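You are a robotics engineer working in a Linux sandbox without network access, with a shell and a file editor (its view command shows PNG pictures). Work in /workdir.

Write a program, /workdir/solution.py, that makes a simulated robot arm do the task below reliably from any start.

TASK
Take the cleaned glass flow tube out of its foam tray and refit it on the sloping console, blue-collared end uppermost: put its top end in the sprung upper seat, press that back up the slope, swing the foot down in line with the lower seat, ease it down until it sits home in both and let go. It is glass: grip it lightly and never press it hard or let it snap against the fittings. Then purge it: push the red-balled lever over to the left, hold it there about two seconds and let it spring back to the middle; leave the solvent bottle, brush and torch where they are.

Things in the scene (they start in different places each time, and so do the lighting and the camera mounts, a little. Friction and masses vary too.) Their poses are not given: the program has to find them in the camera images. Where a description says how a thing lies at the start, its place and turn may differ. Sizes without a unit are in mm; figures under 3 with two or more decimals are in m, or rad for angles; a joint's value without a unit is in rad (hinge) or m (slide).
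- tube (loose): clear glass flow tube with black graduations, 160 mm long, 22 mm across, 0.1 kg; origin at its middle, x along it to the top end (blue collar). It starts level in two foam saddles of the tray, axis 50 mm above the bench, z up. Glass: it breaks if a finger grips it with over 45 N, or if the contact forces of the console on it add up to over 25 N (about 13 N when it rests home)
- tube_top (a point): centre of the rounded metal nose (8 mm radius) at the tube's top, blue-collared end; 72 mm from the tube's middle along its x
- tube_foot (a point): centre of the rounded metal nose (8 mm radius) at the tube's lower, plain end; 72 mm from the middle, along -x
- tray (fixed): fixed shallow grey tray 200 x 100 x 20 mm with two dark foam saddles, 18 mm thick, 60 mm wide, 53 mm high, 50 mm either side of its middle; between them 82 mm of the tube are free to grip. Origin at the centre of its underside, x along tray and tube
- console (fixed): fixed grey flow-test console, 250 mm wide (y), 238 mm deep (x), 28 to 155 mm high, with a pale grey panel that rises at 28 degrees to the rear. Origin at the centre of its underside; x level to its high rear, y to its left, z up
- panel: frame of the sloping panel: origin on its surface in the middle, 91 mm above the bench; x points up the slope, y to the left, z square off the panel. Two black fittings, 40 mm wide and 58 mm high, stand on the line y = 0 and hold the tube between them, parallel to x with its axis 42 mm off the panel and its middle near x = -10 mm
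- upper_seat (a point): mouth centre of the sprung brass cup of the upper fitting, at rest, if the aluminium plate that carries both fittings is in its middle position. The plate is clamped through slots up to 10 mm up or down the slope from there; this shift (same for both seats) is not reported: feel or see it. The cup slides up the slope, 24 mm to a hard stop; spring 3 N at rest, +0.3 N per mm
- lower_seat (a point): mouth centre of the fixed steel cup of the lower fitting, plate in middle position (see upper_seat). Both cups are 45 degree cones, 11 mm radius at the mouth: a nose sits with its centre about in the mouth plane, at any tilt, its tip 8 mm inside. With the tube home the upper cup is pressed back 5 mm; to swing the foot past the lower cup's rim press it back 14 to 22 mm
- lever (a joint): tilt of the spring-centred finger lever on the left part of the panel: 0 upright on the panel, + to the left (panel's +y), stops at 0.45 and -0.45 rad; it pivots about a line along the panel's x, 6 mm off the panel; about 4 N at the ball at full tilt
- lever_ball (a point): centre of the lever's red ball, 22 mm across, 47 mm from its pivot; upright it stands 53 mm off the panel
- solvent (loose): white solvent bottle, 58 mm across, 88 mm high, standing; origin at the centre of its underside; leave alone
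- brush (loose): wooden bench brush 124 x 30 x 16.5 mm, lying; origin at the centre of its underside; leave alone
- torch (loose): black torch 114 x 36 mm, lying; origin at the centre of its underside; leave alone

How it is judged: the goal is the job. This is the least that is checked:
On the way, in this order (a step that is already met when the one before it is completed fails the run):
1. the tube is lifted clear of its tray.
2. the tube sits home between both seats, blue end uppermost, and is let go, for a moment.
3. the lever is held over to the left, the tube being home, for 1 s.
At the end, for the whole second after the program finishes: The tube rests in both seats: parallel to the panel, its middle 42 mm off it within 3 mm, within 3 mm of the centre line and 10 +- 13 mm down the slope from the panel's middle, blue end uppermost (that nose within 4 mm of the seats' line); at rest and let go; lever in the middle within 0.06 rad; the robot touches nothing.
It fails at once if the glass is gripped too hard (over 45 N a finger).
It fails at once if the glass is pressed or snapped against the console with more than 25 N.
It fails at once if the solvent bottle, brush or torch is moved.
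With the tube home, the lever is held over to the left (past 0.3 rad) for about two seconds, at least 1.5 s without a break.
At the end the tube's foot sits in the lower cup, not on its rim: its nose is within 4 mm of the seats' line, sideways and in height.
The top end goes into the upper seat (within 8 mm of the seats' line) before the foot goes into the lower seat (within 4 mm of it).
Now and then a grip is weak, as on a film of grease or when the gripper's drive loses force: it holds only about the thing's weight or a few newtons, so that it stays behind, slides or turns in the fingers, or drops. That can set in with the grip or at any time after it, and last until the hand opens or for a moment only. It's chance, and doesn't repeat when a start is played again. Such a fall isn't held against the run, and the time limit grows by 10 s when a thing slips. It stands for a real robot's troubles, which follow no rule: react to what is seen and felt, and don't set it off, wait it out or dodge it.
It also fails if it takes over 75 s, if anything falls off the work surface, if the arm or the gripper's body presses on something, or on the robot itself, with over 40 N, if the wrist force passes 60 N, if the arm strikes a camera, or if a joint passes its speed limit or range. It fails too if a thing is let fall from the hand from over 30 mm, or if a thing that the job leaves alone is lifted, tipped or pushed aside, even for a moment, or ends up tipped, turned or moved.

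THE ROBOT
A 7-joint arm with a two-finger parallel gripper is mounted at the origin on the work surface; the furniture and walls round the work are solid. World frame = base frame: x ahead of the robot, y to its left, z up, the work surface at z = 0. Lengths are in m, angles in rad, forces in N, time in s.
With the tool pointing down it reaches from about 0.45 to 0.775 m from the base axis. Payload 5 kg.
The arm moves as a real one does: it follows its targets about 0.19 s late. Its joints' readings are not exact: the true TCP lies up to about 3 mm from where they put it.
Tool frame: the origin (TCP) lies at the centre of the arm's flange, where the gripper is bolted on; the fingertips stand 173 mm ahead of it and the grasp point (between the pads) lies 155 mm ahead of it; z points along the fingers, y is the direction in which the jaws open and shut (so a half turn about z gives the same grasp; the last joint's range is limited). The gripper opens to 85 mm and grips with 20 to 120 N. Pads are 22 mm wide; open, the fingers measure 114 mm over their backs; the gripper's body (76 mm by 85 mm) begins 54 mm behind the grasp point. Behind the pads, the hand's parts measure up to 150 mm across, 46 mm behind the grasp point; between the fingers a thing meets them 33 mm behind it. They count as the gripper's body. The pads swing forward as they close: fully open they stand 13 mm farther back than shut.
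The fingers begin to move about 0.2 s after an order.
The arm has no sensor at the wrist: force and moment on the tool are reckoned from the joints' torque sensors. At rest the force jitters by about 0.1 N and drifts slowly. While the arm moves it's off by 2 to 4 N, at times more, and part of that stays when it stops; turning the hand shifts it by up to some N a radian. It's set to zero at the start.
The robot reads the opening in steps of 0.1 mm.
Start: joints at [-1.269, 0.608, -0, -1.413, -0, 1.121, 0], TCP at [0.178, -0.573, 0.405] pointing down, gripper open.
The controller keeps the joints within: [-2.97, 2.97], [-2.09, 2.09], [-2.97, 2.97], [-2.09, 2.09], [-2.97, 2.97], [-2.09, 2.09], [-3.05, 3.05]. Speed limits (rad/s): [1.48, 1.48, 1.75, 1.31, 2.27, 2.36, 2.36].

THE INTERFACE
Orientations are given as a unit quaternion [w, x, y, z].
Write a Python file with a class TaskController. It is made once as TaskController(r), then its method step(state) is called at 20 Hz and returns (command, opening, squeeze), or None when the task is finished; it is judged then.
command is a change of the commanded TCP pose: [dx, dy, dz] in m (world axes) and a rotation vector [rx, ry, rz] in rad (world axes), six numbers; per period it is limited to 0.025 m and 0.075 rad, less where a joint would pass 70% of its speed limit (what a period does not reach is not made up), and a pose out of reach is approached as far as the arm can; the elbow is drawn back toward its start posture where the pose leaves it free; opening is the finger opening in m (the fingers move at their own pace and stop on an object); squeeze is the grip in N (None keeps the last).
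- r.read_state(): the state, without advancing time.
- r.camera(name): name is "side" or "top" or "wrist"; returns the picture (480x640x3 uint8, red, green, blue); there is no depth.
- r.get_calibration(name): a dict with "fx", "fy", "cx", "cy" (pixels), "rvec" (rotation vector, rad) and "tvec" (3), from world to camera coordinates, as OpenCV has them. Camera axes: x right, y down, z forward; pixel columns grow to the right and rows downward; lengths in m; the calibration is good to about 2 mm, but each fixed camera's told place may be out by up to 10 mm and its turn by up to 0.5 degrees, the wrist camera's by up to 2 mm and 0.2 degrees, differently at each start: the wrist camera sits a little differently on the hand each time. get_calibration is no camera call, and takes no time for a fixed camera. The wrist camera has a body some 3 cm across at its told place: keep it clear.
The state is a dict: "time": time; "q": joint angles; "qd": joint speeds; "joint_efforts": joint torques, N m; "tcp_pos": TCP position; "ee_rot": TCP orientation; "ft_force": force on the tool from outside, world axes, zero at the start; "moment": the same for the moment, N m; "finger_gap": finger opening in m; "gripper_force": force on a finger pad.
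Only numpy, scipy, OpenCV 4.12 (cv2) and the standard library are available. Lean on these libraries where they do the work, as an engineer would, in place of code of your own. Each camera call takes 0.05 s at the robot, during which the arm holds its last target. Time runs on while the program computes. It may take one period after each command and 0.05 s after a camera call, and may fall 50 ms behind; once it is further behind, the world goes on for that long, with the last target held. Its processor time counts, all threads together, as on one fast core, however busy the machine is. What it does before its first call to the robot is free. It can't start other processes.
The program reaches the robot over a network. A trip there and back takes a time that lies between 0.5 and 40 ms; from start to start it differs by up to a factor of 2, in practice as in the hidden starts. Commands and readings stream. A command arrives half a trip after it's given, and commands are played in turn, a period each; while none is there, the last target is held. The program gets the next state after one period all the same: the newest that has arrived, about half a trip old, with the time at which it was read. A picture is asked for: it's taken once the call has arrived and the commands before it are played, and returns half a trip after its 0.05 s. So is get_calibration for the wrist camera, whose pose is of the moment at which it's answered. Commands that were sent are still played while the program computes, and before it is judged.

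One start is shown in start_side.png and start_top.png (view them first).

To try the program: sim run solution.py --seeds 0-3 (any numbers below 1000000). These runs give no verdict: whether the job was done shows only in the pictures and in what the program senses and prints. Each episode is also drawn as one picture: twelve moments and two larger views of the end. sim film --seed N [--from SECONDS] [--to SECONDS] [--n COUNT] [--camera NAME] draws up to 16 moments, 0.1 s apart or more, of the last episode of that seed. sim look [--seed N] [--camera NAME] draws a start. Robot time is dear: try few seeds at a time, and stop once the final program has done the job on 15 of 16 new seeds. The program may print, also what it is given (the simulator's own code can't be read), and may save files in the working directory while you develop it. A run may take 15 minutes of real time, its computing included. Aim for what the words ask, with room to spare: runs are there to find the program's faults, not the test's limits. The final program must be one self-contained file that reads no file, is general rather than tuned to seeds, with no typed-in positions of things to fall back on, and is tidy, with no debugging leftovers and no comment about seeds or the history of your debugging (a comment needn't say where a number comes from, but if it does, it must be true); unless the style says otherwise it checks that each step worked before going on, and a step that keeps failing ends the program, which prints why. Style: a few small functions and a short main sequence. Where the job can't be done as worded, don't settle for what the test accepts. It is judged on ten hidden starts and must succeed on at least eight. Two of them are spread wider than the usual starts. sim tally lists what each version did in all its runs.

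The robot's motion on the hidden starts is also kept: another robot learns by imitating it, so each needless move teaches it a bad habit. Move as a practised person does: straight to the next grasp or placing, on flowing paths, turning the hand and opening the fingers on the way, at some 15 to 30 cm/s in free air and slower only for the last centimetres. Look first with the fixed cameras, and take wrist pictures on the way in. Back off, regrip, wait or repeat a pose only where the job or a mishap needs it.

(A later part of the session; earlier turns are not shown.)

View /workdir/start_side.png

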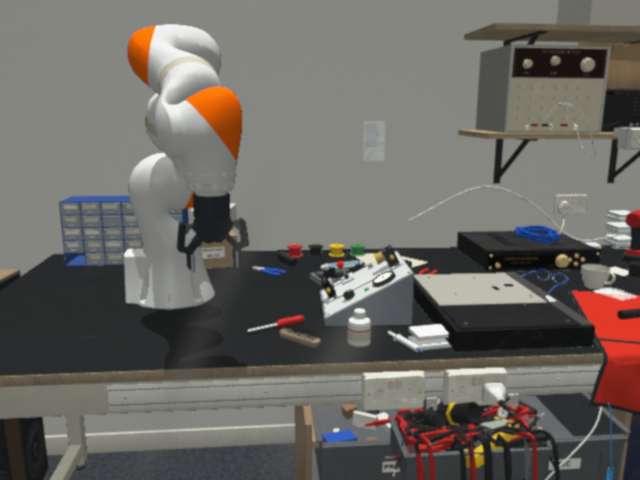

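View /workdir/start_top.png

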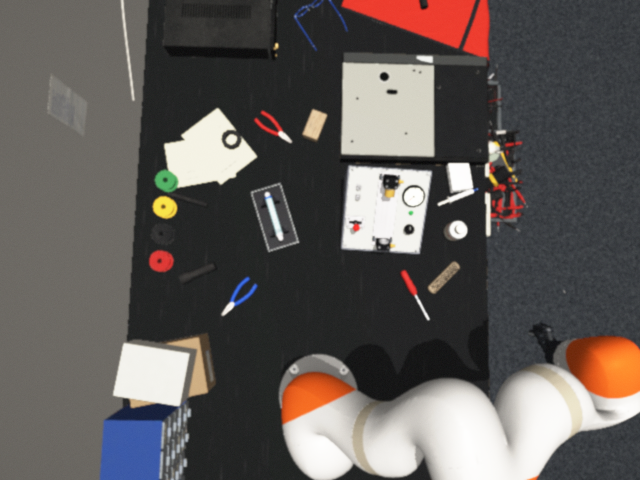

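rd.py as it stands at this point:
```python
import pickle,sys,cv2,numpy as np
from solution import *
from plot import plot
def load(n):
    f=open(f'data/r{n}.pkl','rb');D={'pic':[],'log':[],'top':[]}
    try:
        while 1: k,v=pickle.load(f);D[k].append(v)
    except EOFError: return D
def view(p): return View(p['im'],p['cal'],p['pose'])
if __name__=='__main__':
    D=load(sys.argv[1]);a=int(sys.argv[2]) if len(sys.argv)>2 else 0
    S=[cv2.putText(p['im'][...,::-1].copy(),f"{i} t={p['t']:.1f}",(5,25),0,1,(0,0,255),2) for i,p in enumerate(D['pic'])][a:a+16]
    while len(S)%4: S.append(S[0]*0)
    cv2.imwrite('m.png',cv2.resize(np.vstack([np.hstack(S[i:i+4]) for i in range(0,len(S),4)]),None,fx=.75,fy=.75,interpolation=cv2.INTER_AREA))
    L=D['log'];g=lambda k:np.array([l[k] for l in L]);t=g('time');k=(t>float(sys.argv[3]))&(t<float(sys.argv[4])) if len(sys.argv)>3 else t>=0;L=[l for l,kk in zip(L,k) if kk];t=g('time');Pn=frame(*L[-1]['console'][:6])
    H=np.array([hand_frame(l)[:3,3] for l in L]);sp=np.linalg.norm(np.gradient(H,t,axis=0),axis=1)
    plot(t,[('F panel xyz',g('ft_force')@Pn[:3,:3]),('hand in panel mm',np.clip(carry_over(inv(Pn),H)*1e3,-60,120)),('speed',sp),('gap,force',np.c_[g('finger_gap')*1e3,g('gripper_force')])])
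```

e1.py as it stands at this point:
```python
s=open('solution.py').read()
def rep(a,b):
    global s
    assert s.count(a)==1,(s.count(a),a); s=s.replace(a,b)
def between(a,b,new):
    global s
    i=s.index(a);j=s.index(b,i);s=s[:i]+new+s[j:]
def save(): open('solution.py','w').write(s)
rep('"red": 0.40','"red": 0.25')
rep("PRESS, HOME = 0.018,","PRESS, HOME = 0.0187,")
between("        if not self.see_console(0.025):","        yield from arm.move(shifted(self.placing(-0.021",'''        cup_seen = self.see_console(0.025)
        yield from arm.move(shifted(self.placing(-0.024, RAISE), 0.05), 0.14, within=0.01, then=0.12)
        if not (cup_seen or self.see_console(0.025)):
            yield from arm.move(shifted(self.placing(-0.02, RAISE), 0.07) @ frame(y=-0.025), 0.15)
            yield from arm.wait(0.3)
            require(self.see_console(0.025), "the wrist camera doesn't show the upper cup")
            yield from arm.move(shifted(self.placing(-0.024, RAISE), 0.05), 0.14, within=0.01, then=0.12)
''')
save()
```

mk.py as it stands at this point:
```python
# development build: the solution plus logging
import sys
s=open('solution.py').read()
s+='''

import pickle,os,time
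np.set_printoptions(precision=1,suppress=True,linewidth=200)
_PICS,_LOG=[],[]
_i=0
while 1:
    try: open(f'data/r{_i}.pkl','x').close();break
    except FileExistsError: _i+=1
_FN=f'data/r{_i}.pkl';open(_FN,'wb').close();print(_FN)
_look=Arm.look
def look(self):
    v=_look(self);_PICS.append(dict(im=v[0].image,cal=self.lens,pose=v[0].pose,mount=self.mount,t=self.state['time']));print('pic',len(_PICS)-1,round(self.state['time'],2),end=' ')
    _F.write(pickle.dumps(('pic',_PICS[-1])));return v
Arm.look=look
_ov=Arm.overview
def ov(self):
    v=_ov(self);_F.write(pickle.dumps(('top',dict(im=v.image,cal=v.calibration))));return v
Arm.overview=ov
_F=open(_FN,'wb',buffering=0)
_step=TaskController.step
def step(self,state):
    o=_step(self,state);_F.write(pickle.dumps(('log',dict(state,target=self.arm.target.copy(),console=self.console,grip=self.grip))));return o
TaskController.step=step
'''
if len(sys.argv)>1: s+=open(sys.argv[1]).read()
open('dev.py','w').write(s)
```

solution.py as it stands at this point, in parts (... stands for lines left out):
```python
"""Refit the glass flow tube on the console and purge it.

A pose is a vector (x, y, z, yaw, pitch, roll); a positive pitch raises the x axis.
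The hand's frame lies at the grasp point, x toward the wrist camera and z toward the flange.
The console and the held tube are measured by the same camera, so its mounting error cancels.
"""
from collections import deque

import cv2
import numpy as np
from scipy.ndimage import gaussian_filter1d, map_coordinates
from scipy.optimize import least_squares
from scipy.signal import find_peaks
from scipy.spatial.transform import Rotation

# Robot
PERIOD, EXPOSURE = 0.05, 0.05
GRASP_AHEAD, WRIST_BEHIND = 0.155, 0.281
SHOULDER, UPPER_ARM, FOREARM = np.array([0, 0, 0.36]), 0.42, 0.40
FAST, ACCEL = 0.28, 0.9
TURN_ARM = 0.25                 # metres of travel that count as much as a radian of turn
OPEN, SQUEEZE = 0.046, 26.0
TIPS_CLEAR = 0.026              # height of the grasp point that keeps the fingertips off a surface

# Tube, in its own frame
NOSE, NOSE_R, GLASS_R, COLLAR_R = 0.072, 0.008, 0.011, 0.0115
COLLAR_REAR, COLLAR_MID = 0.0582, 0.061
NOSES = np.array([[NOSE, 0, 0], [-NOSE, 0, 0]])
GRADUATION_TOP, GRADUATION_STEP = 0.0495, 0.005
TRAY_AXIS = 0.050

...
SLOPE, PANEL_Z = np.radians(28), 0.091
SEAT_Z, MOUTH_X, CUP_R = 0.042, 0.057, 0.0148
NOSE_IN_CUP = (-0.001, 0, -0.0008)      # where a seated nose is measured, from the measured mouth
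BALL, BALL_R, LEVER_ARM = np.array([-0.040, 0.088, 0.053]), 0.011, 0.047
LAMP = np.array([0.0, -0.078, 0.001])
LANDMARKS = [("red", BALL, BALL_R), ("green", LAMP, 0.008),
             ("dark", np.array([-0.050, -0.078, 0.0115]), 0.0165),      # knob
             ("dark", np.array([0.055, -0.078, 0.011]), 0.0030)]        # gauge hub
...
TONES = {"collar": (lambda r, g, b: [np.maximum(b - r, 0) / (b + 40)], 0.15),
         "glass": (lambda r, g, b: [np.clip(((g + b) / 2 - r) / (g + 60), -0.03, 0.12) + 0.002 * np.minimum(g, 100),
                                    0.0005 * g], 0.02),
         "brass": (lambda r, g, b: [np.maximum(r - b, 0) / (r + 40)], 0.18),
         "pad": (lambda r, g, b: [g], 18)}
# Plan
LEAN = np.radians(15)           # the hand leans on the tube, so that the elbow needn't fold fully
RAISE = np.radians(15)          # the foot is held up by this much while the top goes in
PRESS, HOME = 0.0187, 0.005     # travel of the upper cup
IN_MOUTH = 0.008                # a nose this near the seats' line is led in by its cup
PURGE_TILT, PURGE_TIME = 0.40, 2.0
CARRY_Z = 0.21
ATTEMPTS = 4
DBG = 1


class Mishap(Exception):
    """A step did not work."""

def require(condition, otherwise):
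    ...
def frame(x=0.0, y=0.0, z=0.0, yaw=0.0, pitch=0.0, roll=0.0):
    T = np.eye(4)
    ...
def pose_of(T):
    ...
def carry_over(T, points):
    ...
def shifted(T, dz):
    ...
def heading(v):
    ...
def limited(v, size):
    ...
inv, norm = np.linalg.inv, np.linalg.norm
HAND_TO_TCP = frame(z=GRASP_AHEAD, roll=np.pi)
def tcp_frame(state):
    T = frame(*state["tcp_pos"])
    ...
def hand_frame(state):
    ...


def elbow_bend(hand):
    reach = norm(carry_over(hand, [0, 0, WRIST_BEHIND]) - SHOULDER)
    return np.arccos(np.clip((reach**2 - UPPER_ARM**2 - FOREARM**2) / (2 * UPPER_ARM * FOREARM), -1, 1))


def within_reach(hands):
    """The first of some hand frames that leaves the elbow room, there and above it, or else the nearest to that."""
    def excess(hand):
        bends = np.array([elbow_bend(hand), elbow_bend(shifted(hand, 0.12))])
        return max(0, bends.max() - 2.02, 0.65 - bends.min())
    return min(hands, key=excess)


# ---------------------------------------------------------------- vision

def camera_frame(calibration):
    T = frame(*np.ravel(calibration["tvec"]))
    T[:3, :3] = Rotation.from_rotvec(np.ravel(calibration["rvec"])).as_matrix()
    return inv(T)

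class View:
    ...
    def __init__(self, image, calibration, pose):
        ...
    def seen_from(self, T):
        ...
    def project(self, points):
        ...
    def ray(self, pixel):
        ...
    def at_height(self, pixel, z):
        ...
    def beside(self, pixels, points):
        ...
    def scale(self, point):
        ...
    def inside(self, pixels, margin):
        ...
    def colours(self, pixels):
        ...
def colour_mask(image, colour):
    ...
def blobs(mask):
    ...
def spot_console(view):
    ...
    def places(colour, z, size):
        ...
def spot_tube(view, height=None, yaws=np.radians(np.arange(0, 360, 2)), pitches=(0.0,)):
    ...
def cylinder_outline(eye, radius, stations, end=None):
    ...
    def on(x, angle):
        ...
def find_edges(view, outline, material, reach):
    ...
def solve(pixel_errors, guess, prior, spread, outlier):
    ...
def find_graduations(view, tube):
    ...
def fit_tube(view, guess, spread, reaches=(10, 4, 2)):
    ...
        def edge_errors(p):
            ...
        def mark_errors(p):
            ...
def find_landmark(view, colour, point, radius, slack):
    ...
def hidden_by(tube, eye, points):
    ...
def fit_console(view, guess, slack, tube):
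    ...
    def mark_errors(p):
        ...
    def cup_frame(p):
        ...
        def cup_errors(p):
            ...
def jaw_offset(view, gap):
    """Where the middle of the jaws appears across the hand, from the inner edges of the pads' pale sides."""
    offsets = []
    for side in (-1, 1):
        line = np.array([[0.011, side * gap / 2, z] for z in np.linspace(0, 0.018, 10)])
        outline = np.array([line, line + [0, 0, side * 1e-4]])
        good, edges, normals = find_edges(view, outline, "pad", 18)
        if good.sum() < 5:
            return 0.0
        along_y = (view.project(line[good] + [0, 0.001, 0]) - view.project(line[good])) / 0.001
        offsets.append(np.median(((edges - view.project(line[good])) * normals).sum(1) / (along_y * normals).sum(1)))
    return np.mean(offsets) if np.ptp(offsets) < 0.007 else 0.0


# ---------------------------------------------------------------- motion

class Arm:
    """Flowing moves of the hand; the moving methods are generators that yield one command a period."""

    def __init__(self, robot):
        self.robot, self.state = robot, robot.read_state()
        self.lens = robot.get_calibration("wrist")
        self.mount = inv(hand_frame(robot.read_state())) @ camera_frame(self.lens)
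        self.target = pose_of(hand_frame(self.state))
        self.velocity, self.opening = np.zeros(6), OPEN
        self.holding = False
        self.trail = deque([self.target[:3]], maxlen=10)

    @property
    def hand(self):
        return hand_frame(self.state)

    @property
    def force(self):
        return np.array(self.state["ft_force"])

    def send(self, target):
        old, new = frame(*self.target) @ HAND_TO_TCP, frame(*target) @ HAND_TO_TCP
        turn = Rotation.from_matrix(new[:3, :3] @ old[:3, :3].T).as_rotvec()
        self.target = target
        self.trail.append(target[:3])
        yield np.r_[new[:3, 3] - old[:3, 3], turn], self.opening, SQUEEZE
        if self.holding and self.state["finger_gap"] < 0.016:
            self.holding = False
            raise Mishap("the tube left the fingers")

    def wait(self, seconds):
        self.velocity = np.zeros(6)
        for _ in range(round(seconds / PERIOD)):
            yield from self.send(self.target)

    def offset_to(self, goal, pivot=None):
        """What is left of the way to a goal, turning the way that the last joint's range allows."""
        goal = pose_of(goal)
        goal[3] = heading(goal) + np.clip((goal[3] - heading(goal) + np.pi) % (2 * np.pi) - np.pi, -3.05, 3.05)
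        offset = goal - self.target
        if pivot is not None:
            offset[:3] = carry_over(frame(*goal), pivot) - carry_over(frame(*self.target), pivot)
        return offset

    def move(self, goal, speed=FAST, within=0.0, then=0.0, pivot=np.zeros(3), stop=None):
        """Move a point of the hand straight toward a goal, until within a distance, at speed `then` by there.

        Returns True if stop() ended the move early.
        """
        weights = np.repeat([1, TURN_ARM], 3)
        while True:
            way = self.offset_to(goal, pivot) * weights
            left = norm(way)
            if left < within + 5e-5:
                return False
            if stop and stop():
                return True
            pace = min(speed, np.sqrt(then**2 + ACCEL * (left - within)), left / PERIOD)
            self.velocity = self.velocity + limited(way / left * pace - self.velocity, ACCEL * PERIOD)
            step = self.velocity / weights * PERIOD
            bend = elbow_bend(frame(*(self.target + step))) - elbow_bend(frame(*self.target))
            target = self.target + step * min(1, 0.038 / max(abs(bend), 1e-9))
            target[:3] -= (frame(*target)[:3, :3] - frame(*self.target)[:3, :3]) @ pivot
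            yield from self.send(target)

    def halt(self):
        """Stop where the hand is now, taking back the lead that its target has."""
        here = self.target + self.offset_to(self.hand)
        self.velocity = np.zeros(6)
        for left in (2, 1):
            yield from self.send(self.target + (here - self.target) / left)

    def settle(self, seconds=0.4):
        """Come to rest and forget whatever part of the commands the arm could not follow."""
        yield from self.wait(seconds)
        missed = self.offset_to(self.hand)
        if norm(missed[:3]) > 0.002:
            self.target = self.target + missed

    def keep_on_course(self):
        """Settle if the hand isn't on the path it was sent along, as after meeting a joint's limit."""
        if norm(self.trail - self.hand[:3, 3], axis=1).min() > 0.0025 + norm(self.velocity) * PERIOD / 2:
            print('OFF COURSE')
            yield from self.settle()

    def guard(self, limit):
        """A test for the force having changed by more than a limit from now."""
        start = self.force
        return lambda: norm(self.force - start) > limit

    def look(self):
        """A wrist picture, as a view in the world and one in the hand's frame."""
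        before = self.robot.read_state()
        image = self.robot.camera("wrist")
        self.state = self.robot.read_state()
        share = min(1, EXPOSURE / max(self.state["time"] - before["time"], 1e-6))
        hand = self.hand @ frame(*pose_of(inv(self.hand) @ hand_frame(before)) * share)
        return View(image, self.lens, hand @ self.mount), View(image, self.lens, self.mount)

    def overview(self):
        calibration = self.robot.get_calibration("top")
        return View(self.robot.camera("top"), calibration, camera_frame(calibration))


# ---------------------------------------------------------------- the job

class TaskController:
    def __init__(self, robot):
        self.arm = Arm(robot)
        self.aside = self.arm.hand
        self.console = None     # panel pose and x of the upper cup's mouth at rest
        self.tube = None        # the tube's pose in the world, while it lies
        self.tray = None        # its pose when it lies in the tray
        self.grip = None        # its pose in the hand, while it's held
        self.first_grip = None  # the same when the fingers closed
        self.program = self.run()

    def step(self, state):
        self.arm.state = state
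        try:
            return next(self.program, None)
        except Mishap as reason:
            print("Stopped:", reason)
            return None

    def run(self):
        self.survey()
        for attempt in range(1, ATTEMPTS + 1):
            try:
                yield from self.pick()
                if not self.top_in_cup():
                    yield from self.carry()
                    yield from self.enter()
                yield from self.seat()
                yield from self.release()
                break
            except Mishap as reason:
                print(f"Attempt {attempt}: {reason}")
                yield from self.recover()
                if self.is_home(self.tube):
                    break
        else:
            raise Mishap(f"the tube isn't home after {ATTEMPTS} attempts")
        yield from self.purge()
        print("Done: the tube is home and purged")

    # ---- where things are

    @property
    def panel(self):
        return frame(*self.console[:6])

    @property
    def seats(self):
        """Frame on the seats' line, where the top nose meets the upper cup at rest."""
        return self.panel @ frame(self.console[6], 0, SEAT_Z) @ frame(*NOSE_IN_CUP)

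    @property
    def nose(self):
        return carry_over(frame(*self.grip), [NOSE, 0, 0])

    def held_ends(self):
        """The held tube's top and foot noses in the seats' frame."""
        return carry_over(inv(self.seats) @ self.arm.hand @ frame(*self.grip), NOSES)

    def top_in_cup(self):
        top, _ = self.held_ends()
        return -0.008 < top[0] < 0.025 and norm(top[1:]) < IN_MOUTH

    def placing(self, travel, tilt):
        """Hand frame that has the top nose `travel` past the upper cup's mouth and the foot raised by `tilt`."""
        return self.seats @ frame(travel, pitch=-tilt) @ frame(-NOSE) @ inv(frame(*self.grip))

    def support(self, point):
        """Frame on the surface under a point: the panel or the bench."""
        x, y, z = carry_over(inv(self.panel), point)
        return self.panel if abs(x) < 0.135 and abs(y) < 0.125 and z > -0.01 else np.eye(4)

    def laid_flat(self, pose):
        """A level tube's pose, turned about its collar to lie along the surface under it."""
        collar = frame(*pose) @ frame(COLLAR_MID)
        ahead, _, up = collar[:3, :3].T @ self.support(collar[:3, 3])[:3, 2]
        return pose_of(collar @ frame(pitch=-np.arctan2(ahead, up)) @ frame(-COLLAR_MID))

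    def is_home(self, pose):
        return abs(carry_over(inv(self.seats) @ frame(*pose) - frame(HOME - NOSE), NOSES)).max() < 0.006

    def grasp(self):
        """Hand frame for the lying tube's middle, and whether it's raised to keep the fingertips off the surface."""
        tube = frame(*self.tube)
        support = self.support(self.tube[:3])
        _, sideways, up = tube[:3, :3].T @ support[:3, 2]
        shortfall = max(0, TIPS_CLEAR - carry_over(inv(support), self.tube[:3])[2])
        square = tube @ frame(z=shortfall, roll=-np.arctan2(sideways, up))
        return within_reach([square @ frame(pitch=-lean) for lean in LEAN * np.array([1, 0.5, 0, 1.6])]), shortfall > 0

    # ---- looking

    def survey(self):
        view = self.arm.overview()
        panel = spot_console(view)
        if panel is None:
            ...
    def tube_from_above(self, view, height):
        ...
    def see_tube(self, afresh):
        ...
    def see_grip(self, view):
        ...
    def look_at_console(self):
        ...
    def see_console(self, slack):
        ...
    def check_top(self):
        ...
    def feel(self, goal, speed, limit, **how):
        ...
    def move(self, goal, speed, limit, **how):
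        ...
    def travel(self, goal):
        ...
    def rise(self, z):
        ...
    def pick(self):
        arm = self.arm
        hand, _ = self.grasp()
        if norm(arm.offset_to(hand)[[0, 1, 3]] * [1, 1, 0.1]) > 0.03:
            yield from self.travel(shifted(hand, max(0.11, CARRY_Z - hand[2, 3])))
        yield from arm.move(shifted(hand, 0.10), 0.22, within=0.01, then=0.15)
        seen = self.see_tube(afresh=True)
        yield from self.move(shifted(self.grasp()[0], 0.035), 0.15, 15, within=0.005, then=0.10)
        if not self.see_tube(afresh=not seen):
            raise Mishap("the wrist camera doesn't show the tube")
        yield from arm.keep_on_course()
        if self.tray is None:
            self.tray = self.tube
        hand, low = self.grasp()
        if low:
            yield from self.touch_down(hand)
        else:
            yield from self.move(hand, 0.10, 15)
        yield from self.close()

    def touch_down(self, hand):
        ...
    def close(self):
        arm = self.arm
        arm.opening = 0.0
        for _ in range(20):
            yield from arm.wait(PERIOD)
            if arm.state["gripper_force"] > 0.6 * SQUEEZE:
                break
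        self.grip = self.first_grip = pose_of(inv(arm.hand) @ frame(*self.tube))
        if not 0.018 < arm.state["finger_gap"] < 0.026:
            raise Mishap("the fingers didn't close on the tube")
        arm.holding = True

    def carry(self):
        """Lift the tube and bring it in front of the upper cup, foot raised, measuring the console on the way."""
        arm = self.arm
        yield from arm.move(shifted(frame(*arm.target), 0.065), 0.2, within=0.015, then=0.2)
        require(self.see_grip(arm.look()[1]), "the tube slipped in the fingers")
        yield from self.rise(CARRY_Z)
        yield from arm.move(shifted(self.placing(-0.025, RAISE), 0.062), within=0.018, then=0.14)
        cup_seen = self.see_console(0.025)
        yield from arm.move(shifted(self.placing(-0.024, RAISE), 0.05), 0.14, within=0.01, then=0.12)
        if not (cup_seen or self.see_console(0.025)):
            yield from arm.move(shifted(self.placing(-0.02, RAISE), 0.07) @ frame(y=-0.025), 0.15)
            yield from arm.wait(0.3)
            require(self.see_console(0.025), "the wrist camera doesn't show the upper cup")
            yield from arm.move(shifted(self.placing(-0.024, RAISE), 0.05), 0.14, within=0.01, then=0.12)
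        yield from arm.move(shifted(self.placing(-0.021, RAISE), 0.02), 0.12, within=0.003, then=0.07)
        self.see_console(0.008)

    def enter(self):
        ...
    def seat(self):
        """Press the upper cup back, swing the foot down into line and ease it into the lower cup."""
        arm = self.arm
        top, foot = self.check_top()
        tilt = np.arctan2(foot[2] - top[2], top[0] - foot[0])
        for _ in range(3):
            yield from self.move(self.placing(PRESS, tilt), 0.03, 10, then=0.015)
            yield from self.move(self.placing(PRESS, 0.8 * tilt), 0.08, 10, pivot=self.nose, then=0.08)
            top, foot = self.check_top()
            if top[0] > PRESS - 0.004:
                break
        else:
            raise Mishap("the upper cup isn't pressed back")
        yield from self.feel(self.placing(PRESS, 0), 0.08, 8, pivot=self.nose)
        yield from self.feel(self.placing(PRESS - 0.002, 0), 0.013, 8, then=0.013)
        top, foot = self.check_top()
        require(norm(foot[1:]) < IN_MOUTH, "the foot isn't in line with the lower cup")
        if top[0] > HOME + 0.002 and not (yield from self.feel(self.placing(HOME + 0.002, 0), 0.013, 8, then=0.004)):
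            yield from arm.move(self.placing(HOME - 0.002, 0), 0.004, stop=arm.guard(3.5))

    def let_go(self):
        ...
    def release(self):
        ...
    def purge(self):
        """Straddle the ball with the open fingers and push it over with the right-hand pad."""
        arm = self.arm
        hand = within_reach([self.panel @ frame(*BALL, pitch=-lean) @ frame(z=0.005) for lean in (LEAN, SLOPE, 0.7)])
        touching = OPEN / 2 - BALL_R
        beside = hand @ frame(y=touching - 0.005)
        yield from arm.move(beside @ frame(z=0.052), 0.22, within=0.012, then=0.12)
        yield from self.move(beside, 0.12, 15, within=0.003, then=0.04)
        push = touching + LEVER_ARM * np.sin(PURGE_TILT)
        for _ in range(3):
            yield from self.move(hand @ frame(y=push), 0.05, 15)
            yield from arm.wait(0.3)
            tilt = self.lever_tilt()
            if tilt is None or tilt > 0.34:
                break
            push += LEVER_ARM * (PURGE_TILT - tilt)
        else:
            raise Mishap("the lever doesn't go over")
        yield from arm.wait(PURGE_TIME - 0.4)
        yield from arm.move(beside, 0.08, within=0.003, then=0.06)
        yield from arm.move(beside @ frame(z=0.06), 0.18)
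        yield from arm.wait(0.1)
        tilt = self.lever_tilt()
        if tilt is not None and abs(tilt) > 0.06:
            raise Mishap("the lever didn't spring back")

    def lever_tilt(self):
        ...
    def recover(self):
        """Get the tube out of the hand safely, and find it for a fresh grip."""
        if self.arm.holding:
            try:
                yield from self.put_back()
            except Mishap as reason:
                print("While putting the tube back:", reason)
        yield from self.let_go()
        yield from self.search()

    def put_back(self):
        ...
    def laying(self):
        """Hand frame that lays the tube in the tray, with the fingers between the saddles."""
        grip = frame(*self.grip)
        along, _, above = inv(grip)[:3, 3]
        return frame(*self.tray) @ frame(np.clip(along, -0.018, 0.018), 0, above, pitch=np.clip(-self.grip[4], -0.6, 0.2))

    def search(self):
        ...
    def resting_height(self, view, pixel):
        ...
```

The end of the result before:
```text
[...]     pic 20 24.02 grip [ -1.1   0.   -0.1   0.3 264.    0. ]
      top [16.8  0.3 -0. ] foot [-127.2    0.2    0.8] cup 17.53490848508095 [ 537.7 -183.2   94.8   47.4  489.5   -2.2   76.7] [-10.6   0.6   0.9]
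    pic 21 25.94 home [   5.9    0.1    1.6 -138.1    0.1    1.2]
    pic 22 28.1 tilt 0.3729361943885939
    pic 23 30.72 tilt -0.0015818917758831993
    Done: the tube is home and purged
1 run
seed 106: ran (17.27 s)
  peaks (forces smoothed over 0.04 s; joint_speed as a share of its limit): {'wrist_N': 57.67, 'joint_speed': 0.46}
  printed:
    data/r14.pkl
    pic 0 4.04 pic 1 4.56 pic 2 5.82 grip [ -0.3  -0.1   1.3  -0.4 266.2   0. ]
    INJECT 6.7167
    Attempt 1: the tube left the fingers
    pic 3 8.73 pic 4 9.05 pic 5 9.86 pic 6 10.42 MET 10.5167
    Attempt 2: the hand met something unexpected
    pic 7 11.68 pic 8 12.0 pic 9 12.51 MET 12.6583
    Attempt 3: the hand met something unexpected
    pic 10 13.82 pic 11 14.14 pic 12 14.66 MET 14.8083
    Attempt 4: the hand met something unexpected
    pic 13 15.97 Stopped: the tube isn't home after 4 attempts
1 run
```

```bash
cd /workdir; python3 rd.py 14 0 6 18
```

View /workdir/m.png

View /workdir/m2.png

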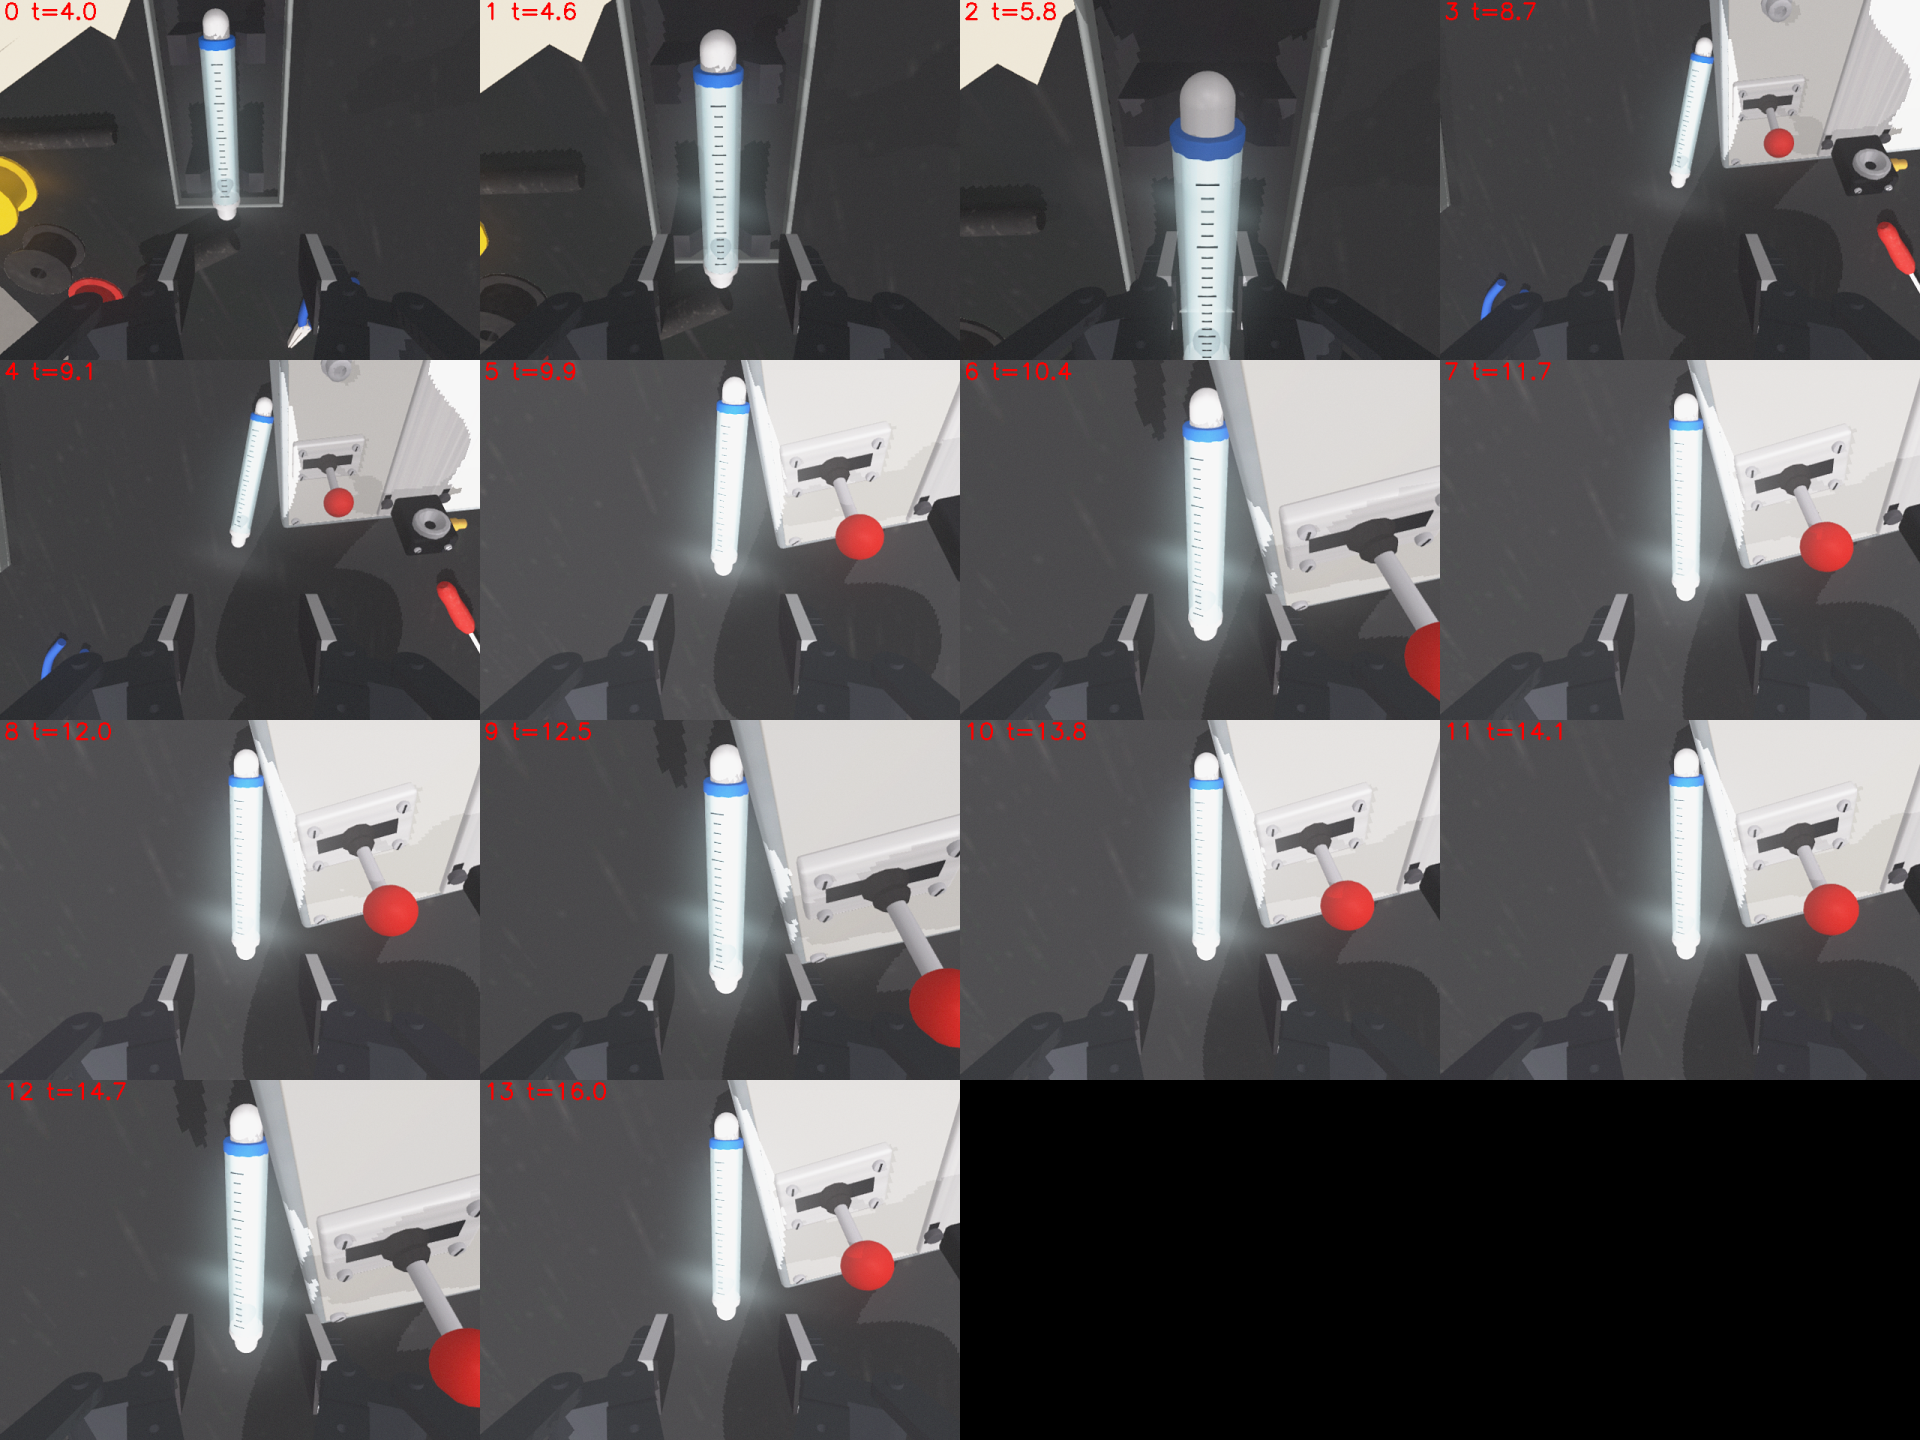

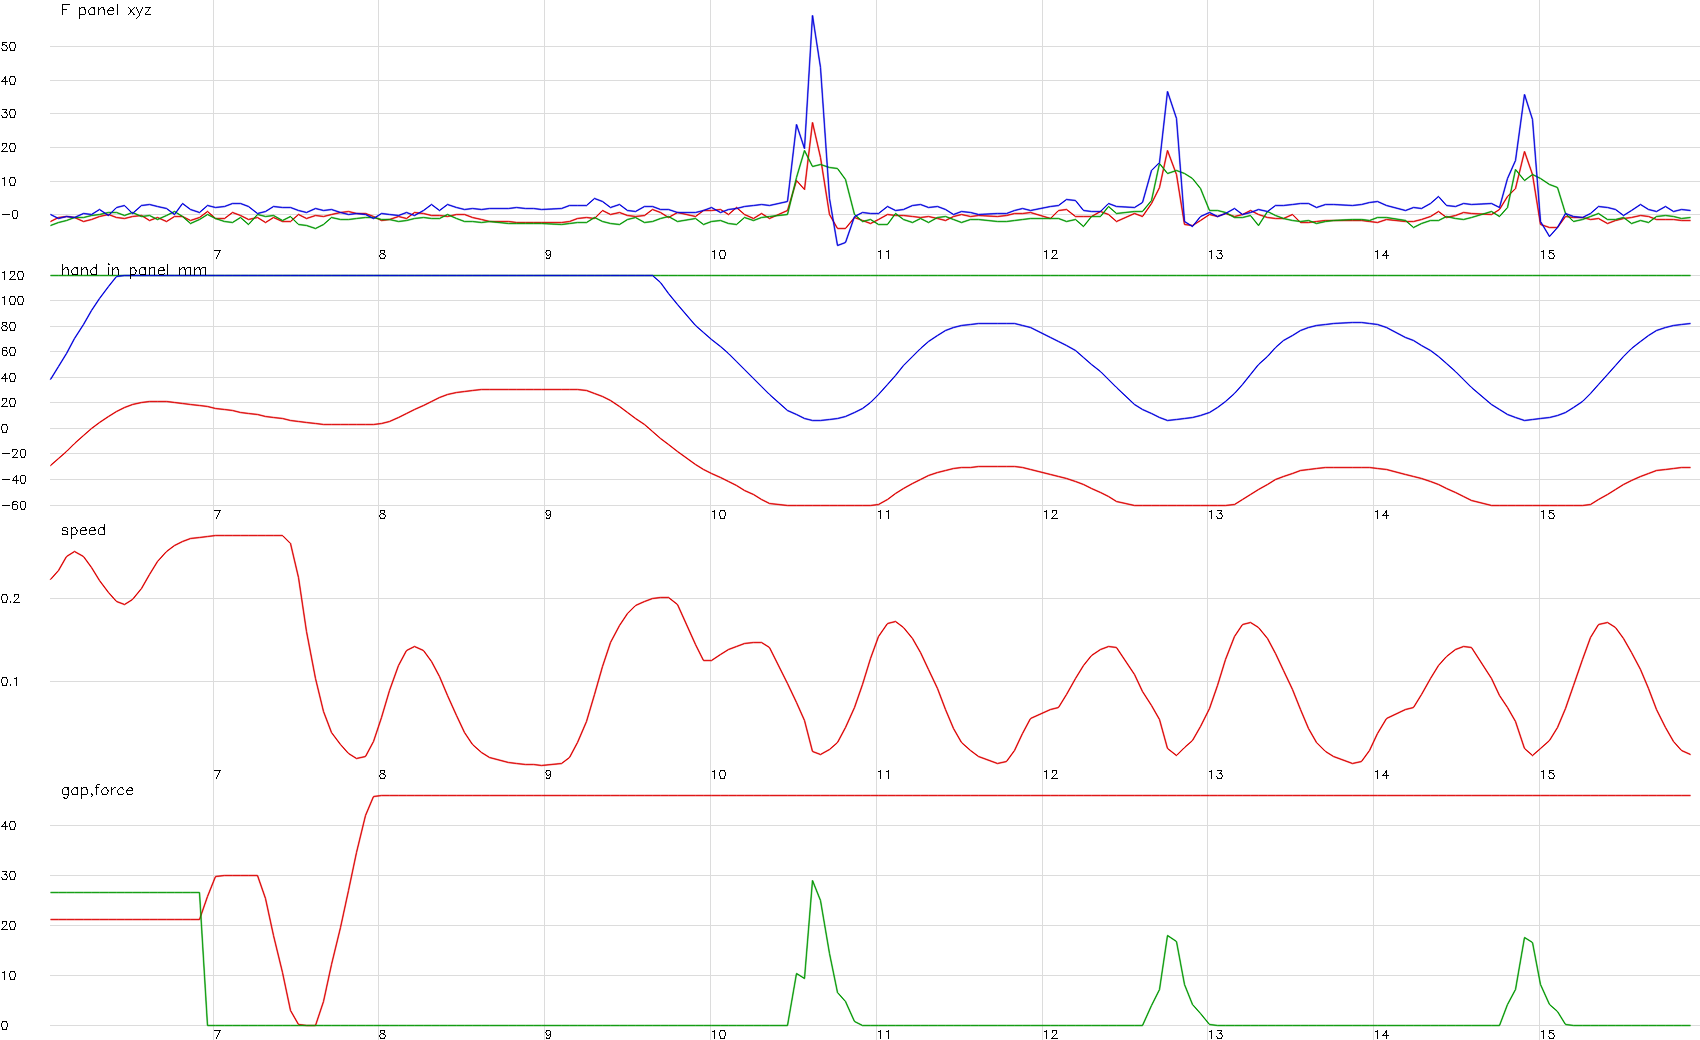

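```bash
cd /workdir; cat ed.py - > e1.py <<'E'
rep("OPEN, SQUEEZE = 0.046, 26.0","OPEN, NARROW, SQUEEZE = 0.046, 0.034, 26.0")
rep("# Tube, in its own frame",'''# Corners of the hand's underside with the fingers at NARROW: tips, backs, knuckles, body
UNDERSIDE = np.array([(sx * x, sy * y, z) for sx in (-1, 0, 1) for sy in (-1, 1) for x, y, z in [
    (0.011, 0.017, -0.018), (0.011, 0.025, -0.018), (0.012, 0.032, 0.002),
    (0.018, 0.048, 0.025), (0.020, 0.066, 0.042), (0.040, 0.043, 0.054)]])

# Tube, in its own frame''')
rep("ATTEMPTS = 4","ATTEMPTS = 5")
between("def within_reach(","# ---------------------------------------------------------------- vision",'''def overreach(hand):
    """By how much a hand frame, or the way down to it, folds or stretches the elbow too far."""
    bends = np.array([elbow_bend(hand), elbow_bend(shifted(hand, 0.12))])
    return max(0, bends.max() - 2.02, 0.65 - bends.min())


''')
rep("hand = within_reach([self.panel @ frame(*BALL, pitch=-lean) @ frame(z=0.005) for lean in (LEAN, SLOPE, 0.7)])","hand = min((self.panel @ frame(*BALL, pitch=-lean) @ frame(z=0.005) for lean in (LEAN, SLOPE)), key=overreach)")
between("    def grasp(self):","    # ---- looking",'''    def has_room(self, hand):
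        """Whether the hand's underside stays above the console, its fittings, and the tray's rim and saddles."""
        points = carry_over(hand, UNDERSIDE)
        x, y, _ = carry_over(inv(frame(*self.console[:2], yaw=self.console[3])), points).T
        in_console = (abs(x) < 0.122) & (abs(y) < 0.128) & (carry_over(inv(self.panel), points)[:, 2] < 0)
        x, y, z = carry_over(inv(self.seats), points).T
        in_fitting = (abs(x + 0.0695) > 0.067) & (abs(x + 0.0695) < 0.13) & (abs(y) < 0.023) & (z < 0.019)
        x, y, z = abs(carry_over(inv(frame(*self.tray[:2], yaw=self.tray[3])), points)).T
        in_rim = (x < 0.104) & (y < 0.053) & ((x > 0.093) | (y > 0.044)) & (z < 0.023)
        in_saddle = (abs(x - 0.05) < 0.011) & (y < 0.033) & (z < 0.056)
        return not np.any(in_console | in_fitting | in_rim | in_saddle)

    def grasp(self):
        """Hand frame for the lying tube, and whether it's raised to keep the fingertips off the surface.

        The grip is in the middle and square to the surface, unless a fallen tube leaves no room for that.
        """
        tube = frame(*self.tube)
        support = self.support(self.tube[:3])
        _, sideways, up = tube[:3, :3].T @ support[:3, 2]
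        shortfall = max(0, TIPS_CLEAR - carry_over(inv(support), self.tube[:3])[2])
        square = tube @ frame(roll=-np.arctan2(sideways, up))
        lean = min(LEAN * np.array([1, 0.5, 0, 1.6]), key=lambda a: overreach(square @ frame(pitch=-a)))
        for along, roll in product((0, -0.015, 0.015, -0.03, 0.03, -0.042, 0.042), (0, -0.25, 0.25)):
            hand = square @ frame(along, 0, 0, roll=roll) @ frame(z=shortfall + 0.02 * abs(roll), pitch=-lean)
            if self.tray is None or self.has_room(hand):
                return hand, shortfall > 0
        raise Mishap("there's no room for the fingers beside the tube")

''')
rep("from collections import deque\n","from collections import deque\nfrom itertools import product\n")
rep('''        hand, _ = self.grasp()
''','''        hand, _ = self.grasp()
        arm.opening = OPEN if self.tray is None else NARROW
''')
rep('''        yield from arm.keep_on_course()
        if self.tray is None:
            self.tray = self.tube
        hand, low = self.grasp()
''','''        yield from arm.keep_on_course()
        hand, low = self.grasp()
        if self.tray is None:
            self.tray = self.tube
''')
between("        self.grip = self.first_grip = pose_of","    def carry(",'''        require(arm.state["gripper_force"] > 0.6 * SQUEEZE and 0.018 < arm.state["finger_gap"] < 0.026,
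                "the fingers have no firm grip on the tube")
        self.grip = self.first_grip = pose_of(inv(arm.hand) @ frame(*self.tube))
        arm.holding, arm.weak_periods = True, 0
        require(abs(self.grip[0]) < 0.02, "the tube could only be gripped near its end, and has to be laid down again")

''')
rep('''            raise Mishap("the tube left the fingers")
''','''            raise Mishap("the tube left the fingers")
        self.weak_periods += self.holding and self.state["gripper_force"] < 0.3 * SQUEEZE
        if self.weak_periods == 4:
            self.weak_periods += 1
            raise Mishap("the grip has lost its force")
''')
rep("        self.holding = False\n        self.trail","        self.holding, self.weak_periods = False, 0\n        self.trail")
rep("        if self.arm.holding:\n            try:","        if self.arm.holding:\n            self.arm.weak_periods = 5\n            try:")
rep("np.clip(along, -0.018, 0.018)","np.clip(along, -0.022, 0.022)")
rep('''        tilt = np.arctan2(foot[2] - top[2], top[0] - foot[0])
''','''        tilt = np.arctan2(foot[2] - top[2], top[0] - foot[0])
        if top[0] < 0.002:      # the cup has hardly given way: try the grip before pressing on
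            yield from self.move(self.placing(0.007, tilt), 0.03, 10)
            yield from arm.wait(0.2)
            self.check_top()
''')
save()
E
python3 e1.py
mkh(){ (echo "TRIG=lambda c:$2; GAP=$3; DUR=$4"; cat h.txt) > hh.txt; python3 mk.py hh.txt; cp dev.py dev_$1.py; }
mkh drop "np.linalg.norm(c.arm.hand[:2,3]-c.tray[:2])>0.07" 0.03 0.3
mkh drop2 "c.arm.hand[2,3]>0.12" 0.03 0.3
(sim run dev_drop.py --seeds 106,108; sim run dev_drop2.py --seeds 105) | grep -v '^ *console\|drawn' | sed 's/\[grad\]//g'
```

```text
seed 106: ran (27.95 s, 0.25 s of it while the program computed)
  peaks (forces smoothed over 0.04 s; joint_speed as a share of its limit): {'wrist_N': 10.35, 'joint_speed': 0.46}
  printed:
    data/r16.pkl
    pic 0 4.04 pic 1 4.56 pic 2 5.82 grip [ -0.3  -0.1   1.3  -0.4 266.2   0. ]
    INJECT 6.7167
    Attempt 1: the grip has lost its force
    pic 3 7.43 While putting the tube back: the tube left the fingers
    pic 4 8.8 pic 5 9.11 pic 6 10.17 pic 7 10.68 MET 12.8833
    pic 8 13.85 grip [ 19.   -0.  -10.7  -3.1 241.6   0. ]
    pic 9 15.16 grip [ 19.   -0.  -10.7  -3.3 241.4   0. ]
    pic 10 15.32 grip [ 18.9  -0.  -10.8  -3.3 240.6   0. ]
    pic 11 16.09 grip [ 19.   -0.  -10.8  -3.3 241.3   0. ]
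    pic 12 16.78 grip [ 19.8   0.  -19.8  -3.9 216.8   0. ]
    pic 13 17.29 grip [ 19.2  -0.  -17.   -2.5 186.3   0. ]
    pic 14 18.06 grip [ 19.2  -0.  -17.2  -2.6 165.8   0. ]
      top [ 5.  -0.  -1.7] foot [-133.     0.1   39.4] cup 5.611770546662252 [ 608.5 -200.9   95.1  -14.   488.5   -3.3   55.8] [-6.8 -0.9  3.4]
    pic 15 18.89 grip [ 19.1  -0.  -17.2  -4.3 169.1   0. ]
      top [17.4 -0.1 -0. ] foot [-122.3    0.2   34.8] cup 18.338191493444018 [ 608.2 -201.    94.9  -15.   489.4   -3.1   68.5] [-10.9  -1.7   4. ]
    pic 16 20.01 grip [ 19.4   0.  -16.4  -0.7 182.3   0. ]
      top [17.3  0.5  1.2] foot [-126.7    0.1    0.8] cup 17.242227642952198 [ 607.7 -200.5   95.   -14.   489.1   -2.8   67.4] [-9.  -0.1  0.5]
    pic 17 21.97 home [   5.2    0.    -0.2 -138.8    0.    -0.4]
    pic 18 24.03 tilt 0.3721017023448327
    pic 19 26.65 tilt -0.012487638109247308
    Done: the tube is home and purged
seed 108: ran (36.16 s)
  peaks (forces smoothed over 0.04 s; joint_speed as a share of its limit): {'wrist_N': 15.96, 'joint_speed': 0.44}
  printed:
    data/r15.pkl
    pic 0 2.84 pic 1 3.36 pic 2 4.62 grip [ -0.2   0.    0.9  -0.3 261.    0. ]
    INJECT 5.5167
    Attempt 1: the grip has lost its force
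    pic 3 6.23 While putting the tube back: the tube left the fingers
    pic 4 7.6 pic 5 7.92 pic 6 9.03 pic 7 9.54 MET 11.6917
    pic 8 12.66 grip [ 19.7   0.1 -12.5   3.8 266.5   0. ]
    pic 9 14.02 grip [ 19.6   0.1 -13.7   3.8 267.4   0. ]
    pic 10 14.18 grip [ 19.6   0.1 -13.7   3.5 267.1   0. ]
    pic 11 15.04 grip [ 19.6   0.  -13.6   3.8 264.4   0. ]
    Attempt 2: the wrist camera doesn't show the upper cup
    pic 12 15.36 grip [ 19.6   0.  -13.7   3.6 266.1   0. ]
    pic 13 17.97 grip [ 19.8   0.1 -12.8   4.2 270.2   0. ]
    pic 14 20.23 pic 15 20.54 pic 16 20.81 pic 17 21.42 pic 18 22.57 grip [ -0.2   0.    1.    1.  234.6   0. ]
    pic 19 24.94 grip [ -0.5   0.   -0.1  -0.1 235.1   0. ]
    pic 20 25.46 grip [ -0.5  -0.   -0.    0.1 234.8   0. ]
    pic 21 26.07 grip [ -0.5  -0.   -0.1   0.1 236.4   0. ]
    pic 22 26.78 grip [ -0.6  -0.   -0.2   1.  226.3   0. ]
      top [ 4.   0.1 -1. ] foot [-134.7   -0.1   37.8] cup 4.926317974511887 [600.4 189.4  93.6 -71.4 488.8  -3.6  54.5] [-6.5 -1.2 -0.3]
    pic 23 27.4 grip [ -0.5  -0.   -0.1   0.9 229.3   0. ]
      top [17.3 -0.   0.1] foot [-121.9   -0.1   36.7] cup 18.35235113601537 [600.1 189.3  93.1 -72.3 490.4  -3.9  67.9] [-9.2 -0.6 -1. ]
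    pic 24 28.37 grip [ -0.5   0.   -0.4   6.7 231.2   0. ]
      top [16.8  0.6 -0.4] foot [-127.1   -0.4    0.9] cup 17.878264116146223 [599.8 189.9  92.6 -71.4 490.2  -1.3  67.4] [-8.8 -0.9 -2.9]
    pic 25 30.12 home [   5.     0.2   -0.4 -139.     0.3   -0.2]
    pic 26 32.24 tilt 0.36853743124490074
    pic 27 34.86 tilt 0.003974530044520165
    Done: the tube is home and purged
2 run
seed 105: ran (23.39 s)
  peaks (forces smoothed over 0.04 s; joint_speed as a share of its limit): {'wrist_N': 14.03, 'joint_speed': 0.31}
  printed:
    data/r17.pkl
    pic 0 2.89 pic 1 3.41 pic 2 4.72 grip [ -0.4  -0.1   2.1   0.7 265.6   0. ]
    INJECT 4.9667
    Attempt 1: the grip has lost its force
    pic 3 5.68 While putting the tube back: the tube left the fingers
    pic 4 7.05 pic 5 7.37 pic 6 8.18 pic 7 8.74 pic 8 9.96 grip [  0.2  -0.    0.1   1.6 285.3   0. ]
    pic 9 11.88 grip [ -0.5  -0.1  -0.7   1.2 276.    0. ]
    pic 10 12.43 grip [ -0.5  -0.1  -0.7   1.5 275.7   0. ]
    pic 11 13.0 grip [ -0.5  -0.1  -0.7   1.  276.1   0. ]
    pic 12 13.72 grip [ -0.5  -0.1  -0.6   1.5 260.8   0. ]
      top [ 4.  -0.1 -1. ] foot [-134.5   -0.1   38.5] cup 5.405002076774301 [589.3 210.9  94.7  10.7 488.9  -3.4  58. ] [-7.9 -2.5  0.2]
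    pic 13 14.28 grip [ -0.6  -0.1  -0.6   1.7 263.3   0. ]
      top [17.  -0.  -0.1] foot [-122.    -0.1   37.4] cup 18.711093076669684 [589.  210.7  94.2   9.9 491.   -3.8  71.3] [-12.1   0.2   2.4]
    pic 14 15.24 grip [ -0.6  -0.   -1.1   7.6 272.4   0. ]
      top [17.2  0.6 -0.1] foot [-126.8   -0.3    0.5] cup 18.848703306310206 [588.2 211.3  94.2  10.5 489.9  -1.9  71.4] [-10.7   2.5  -0.9]
    pic 15 17.36 home [   4.4    0.3    0.9 -139.6    0.3    2.1]
    pic 16 19.48 tilt 0.36450537601249783
    pic 17 22.09 tilt 0.007563784998029743
    Done: the tube is home and purged
1 run
```

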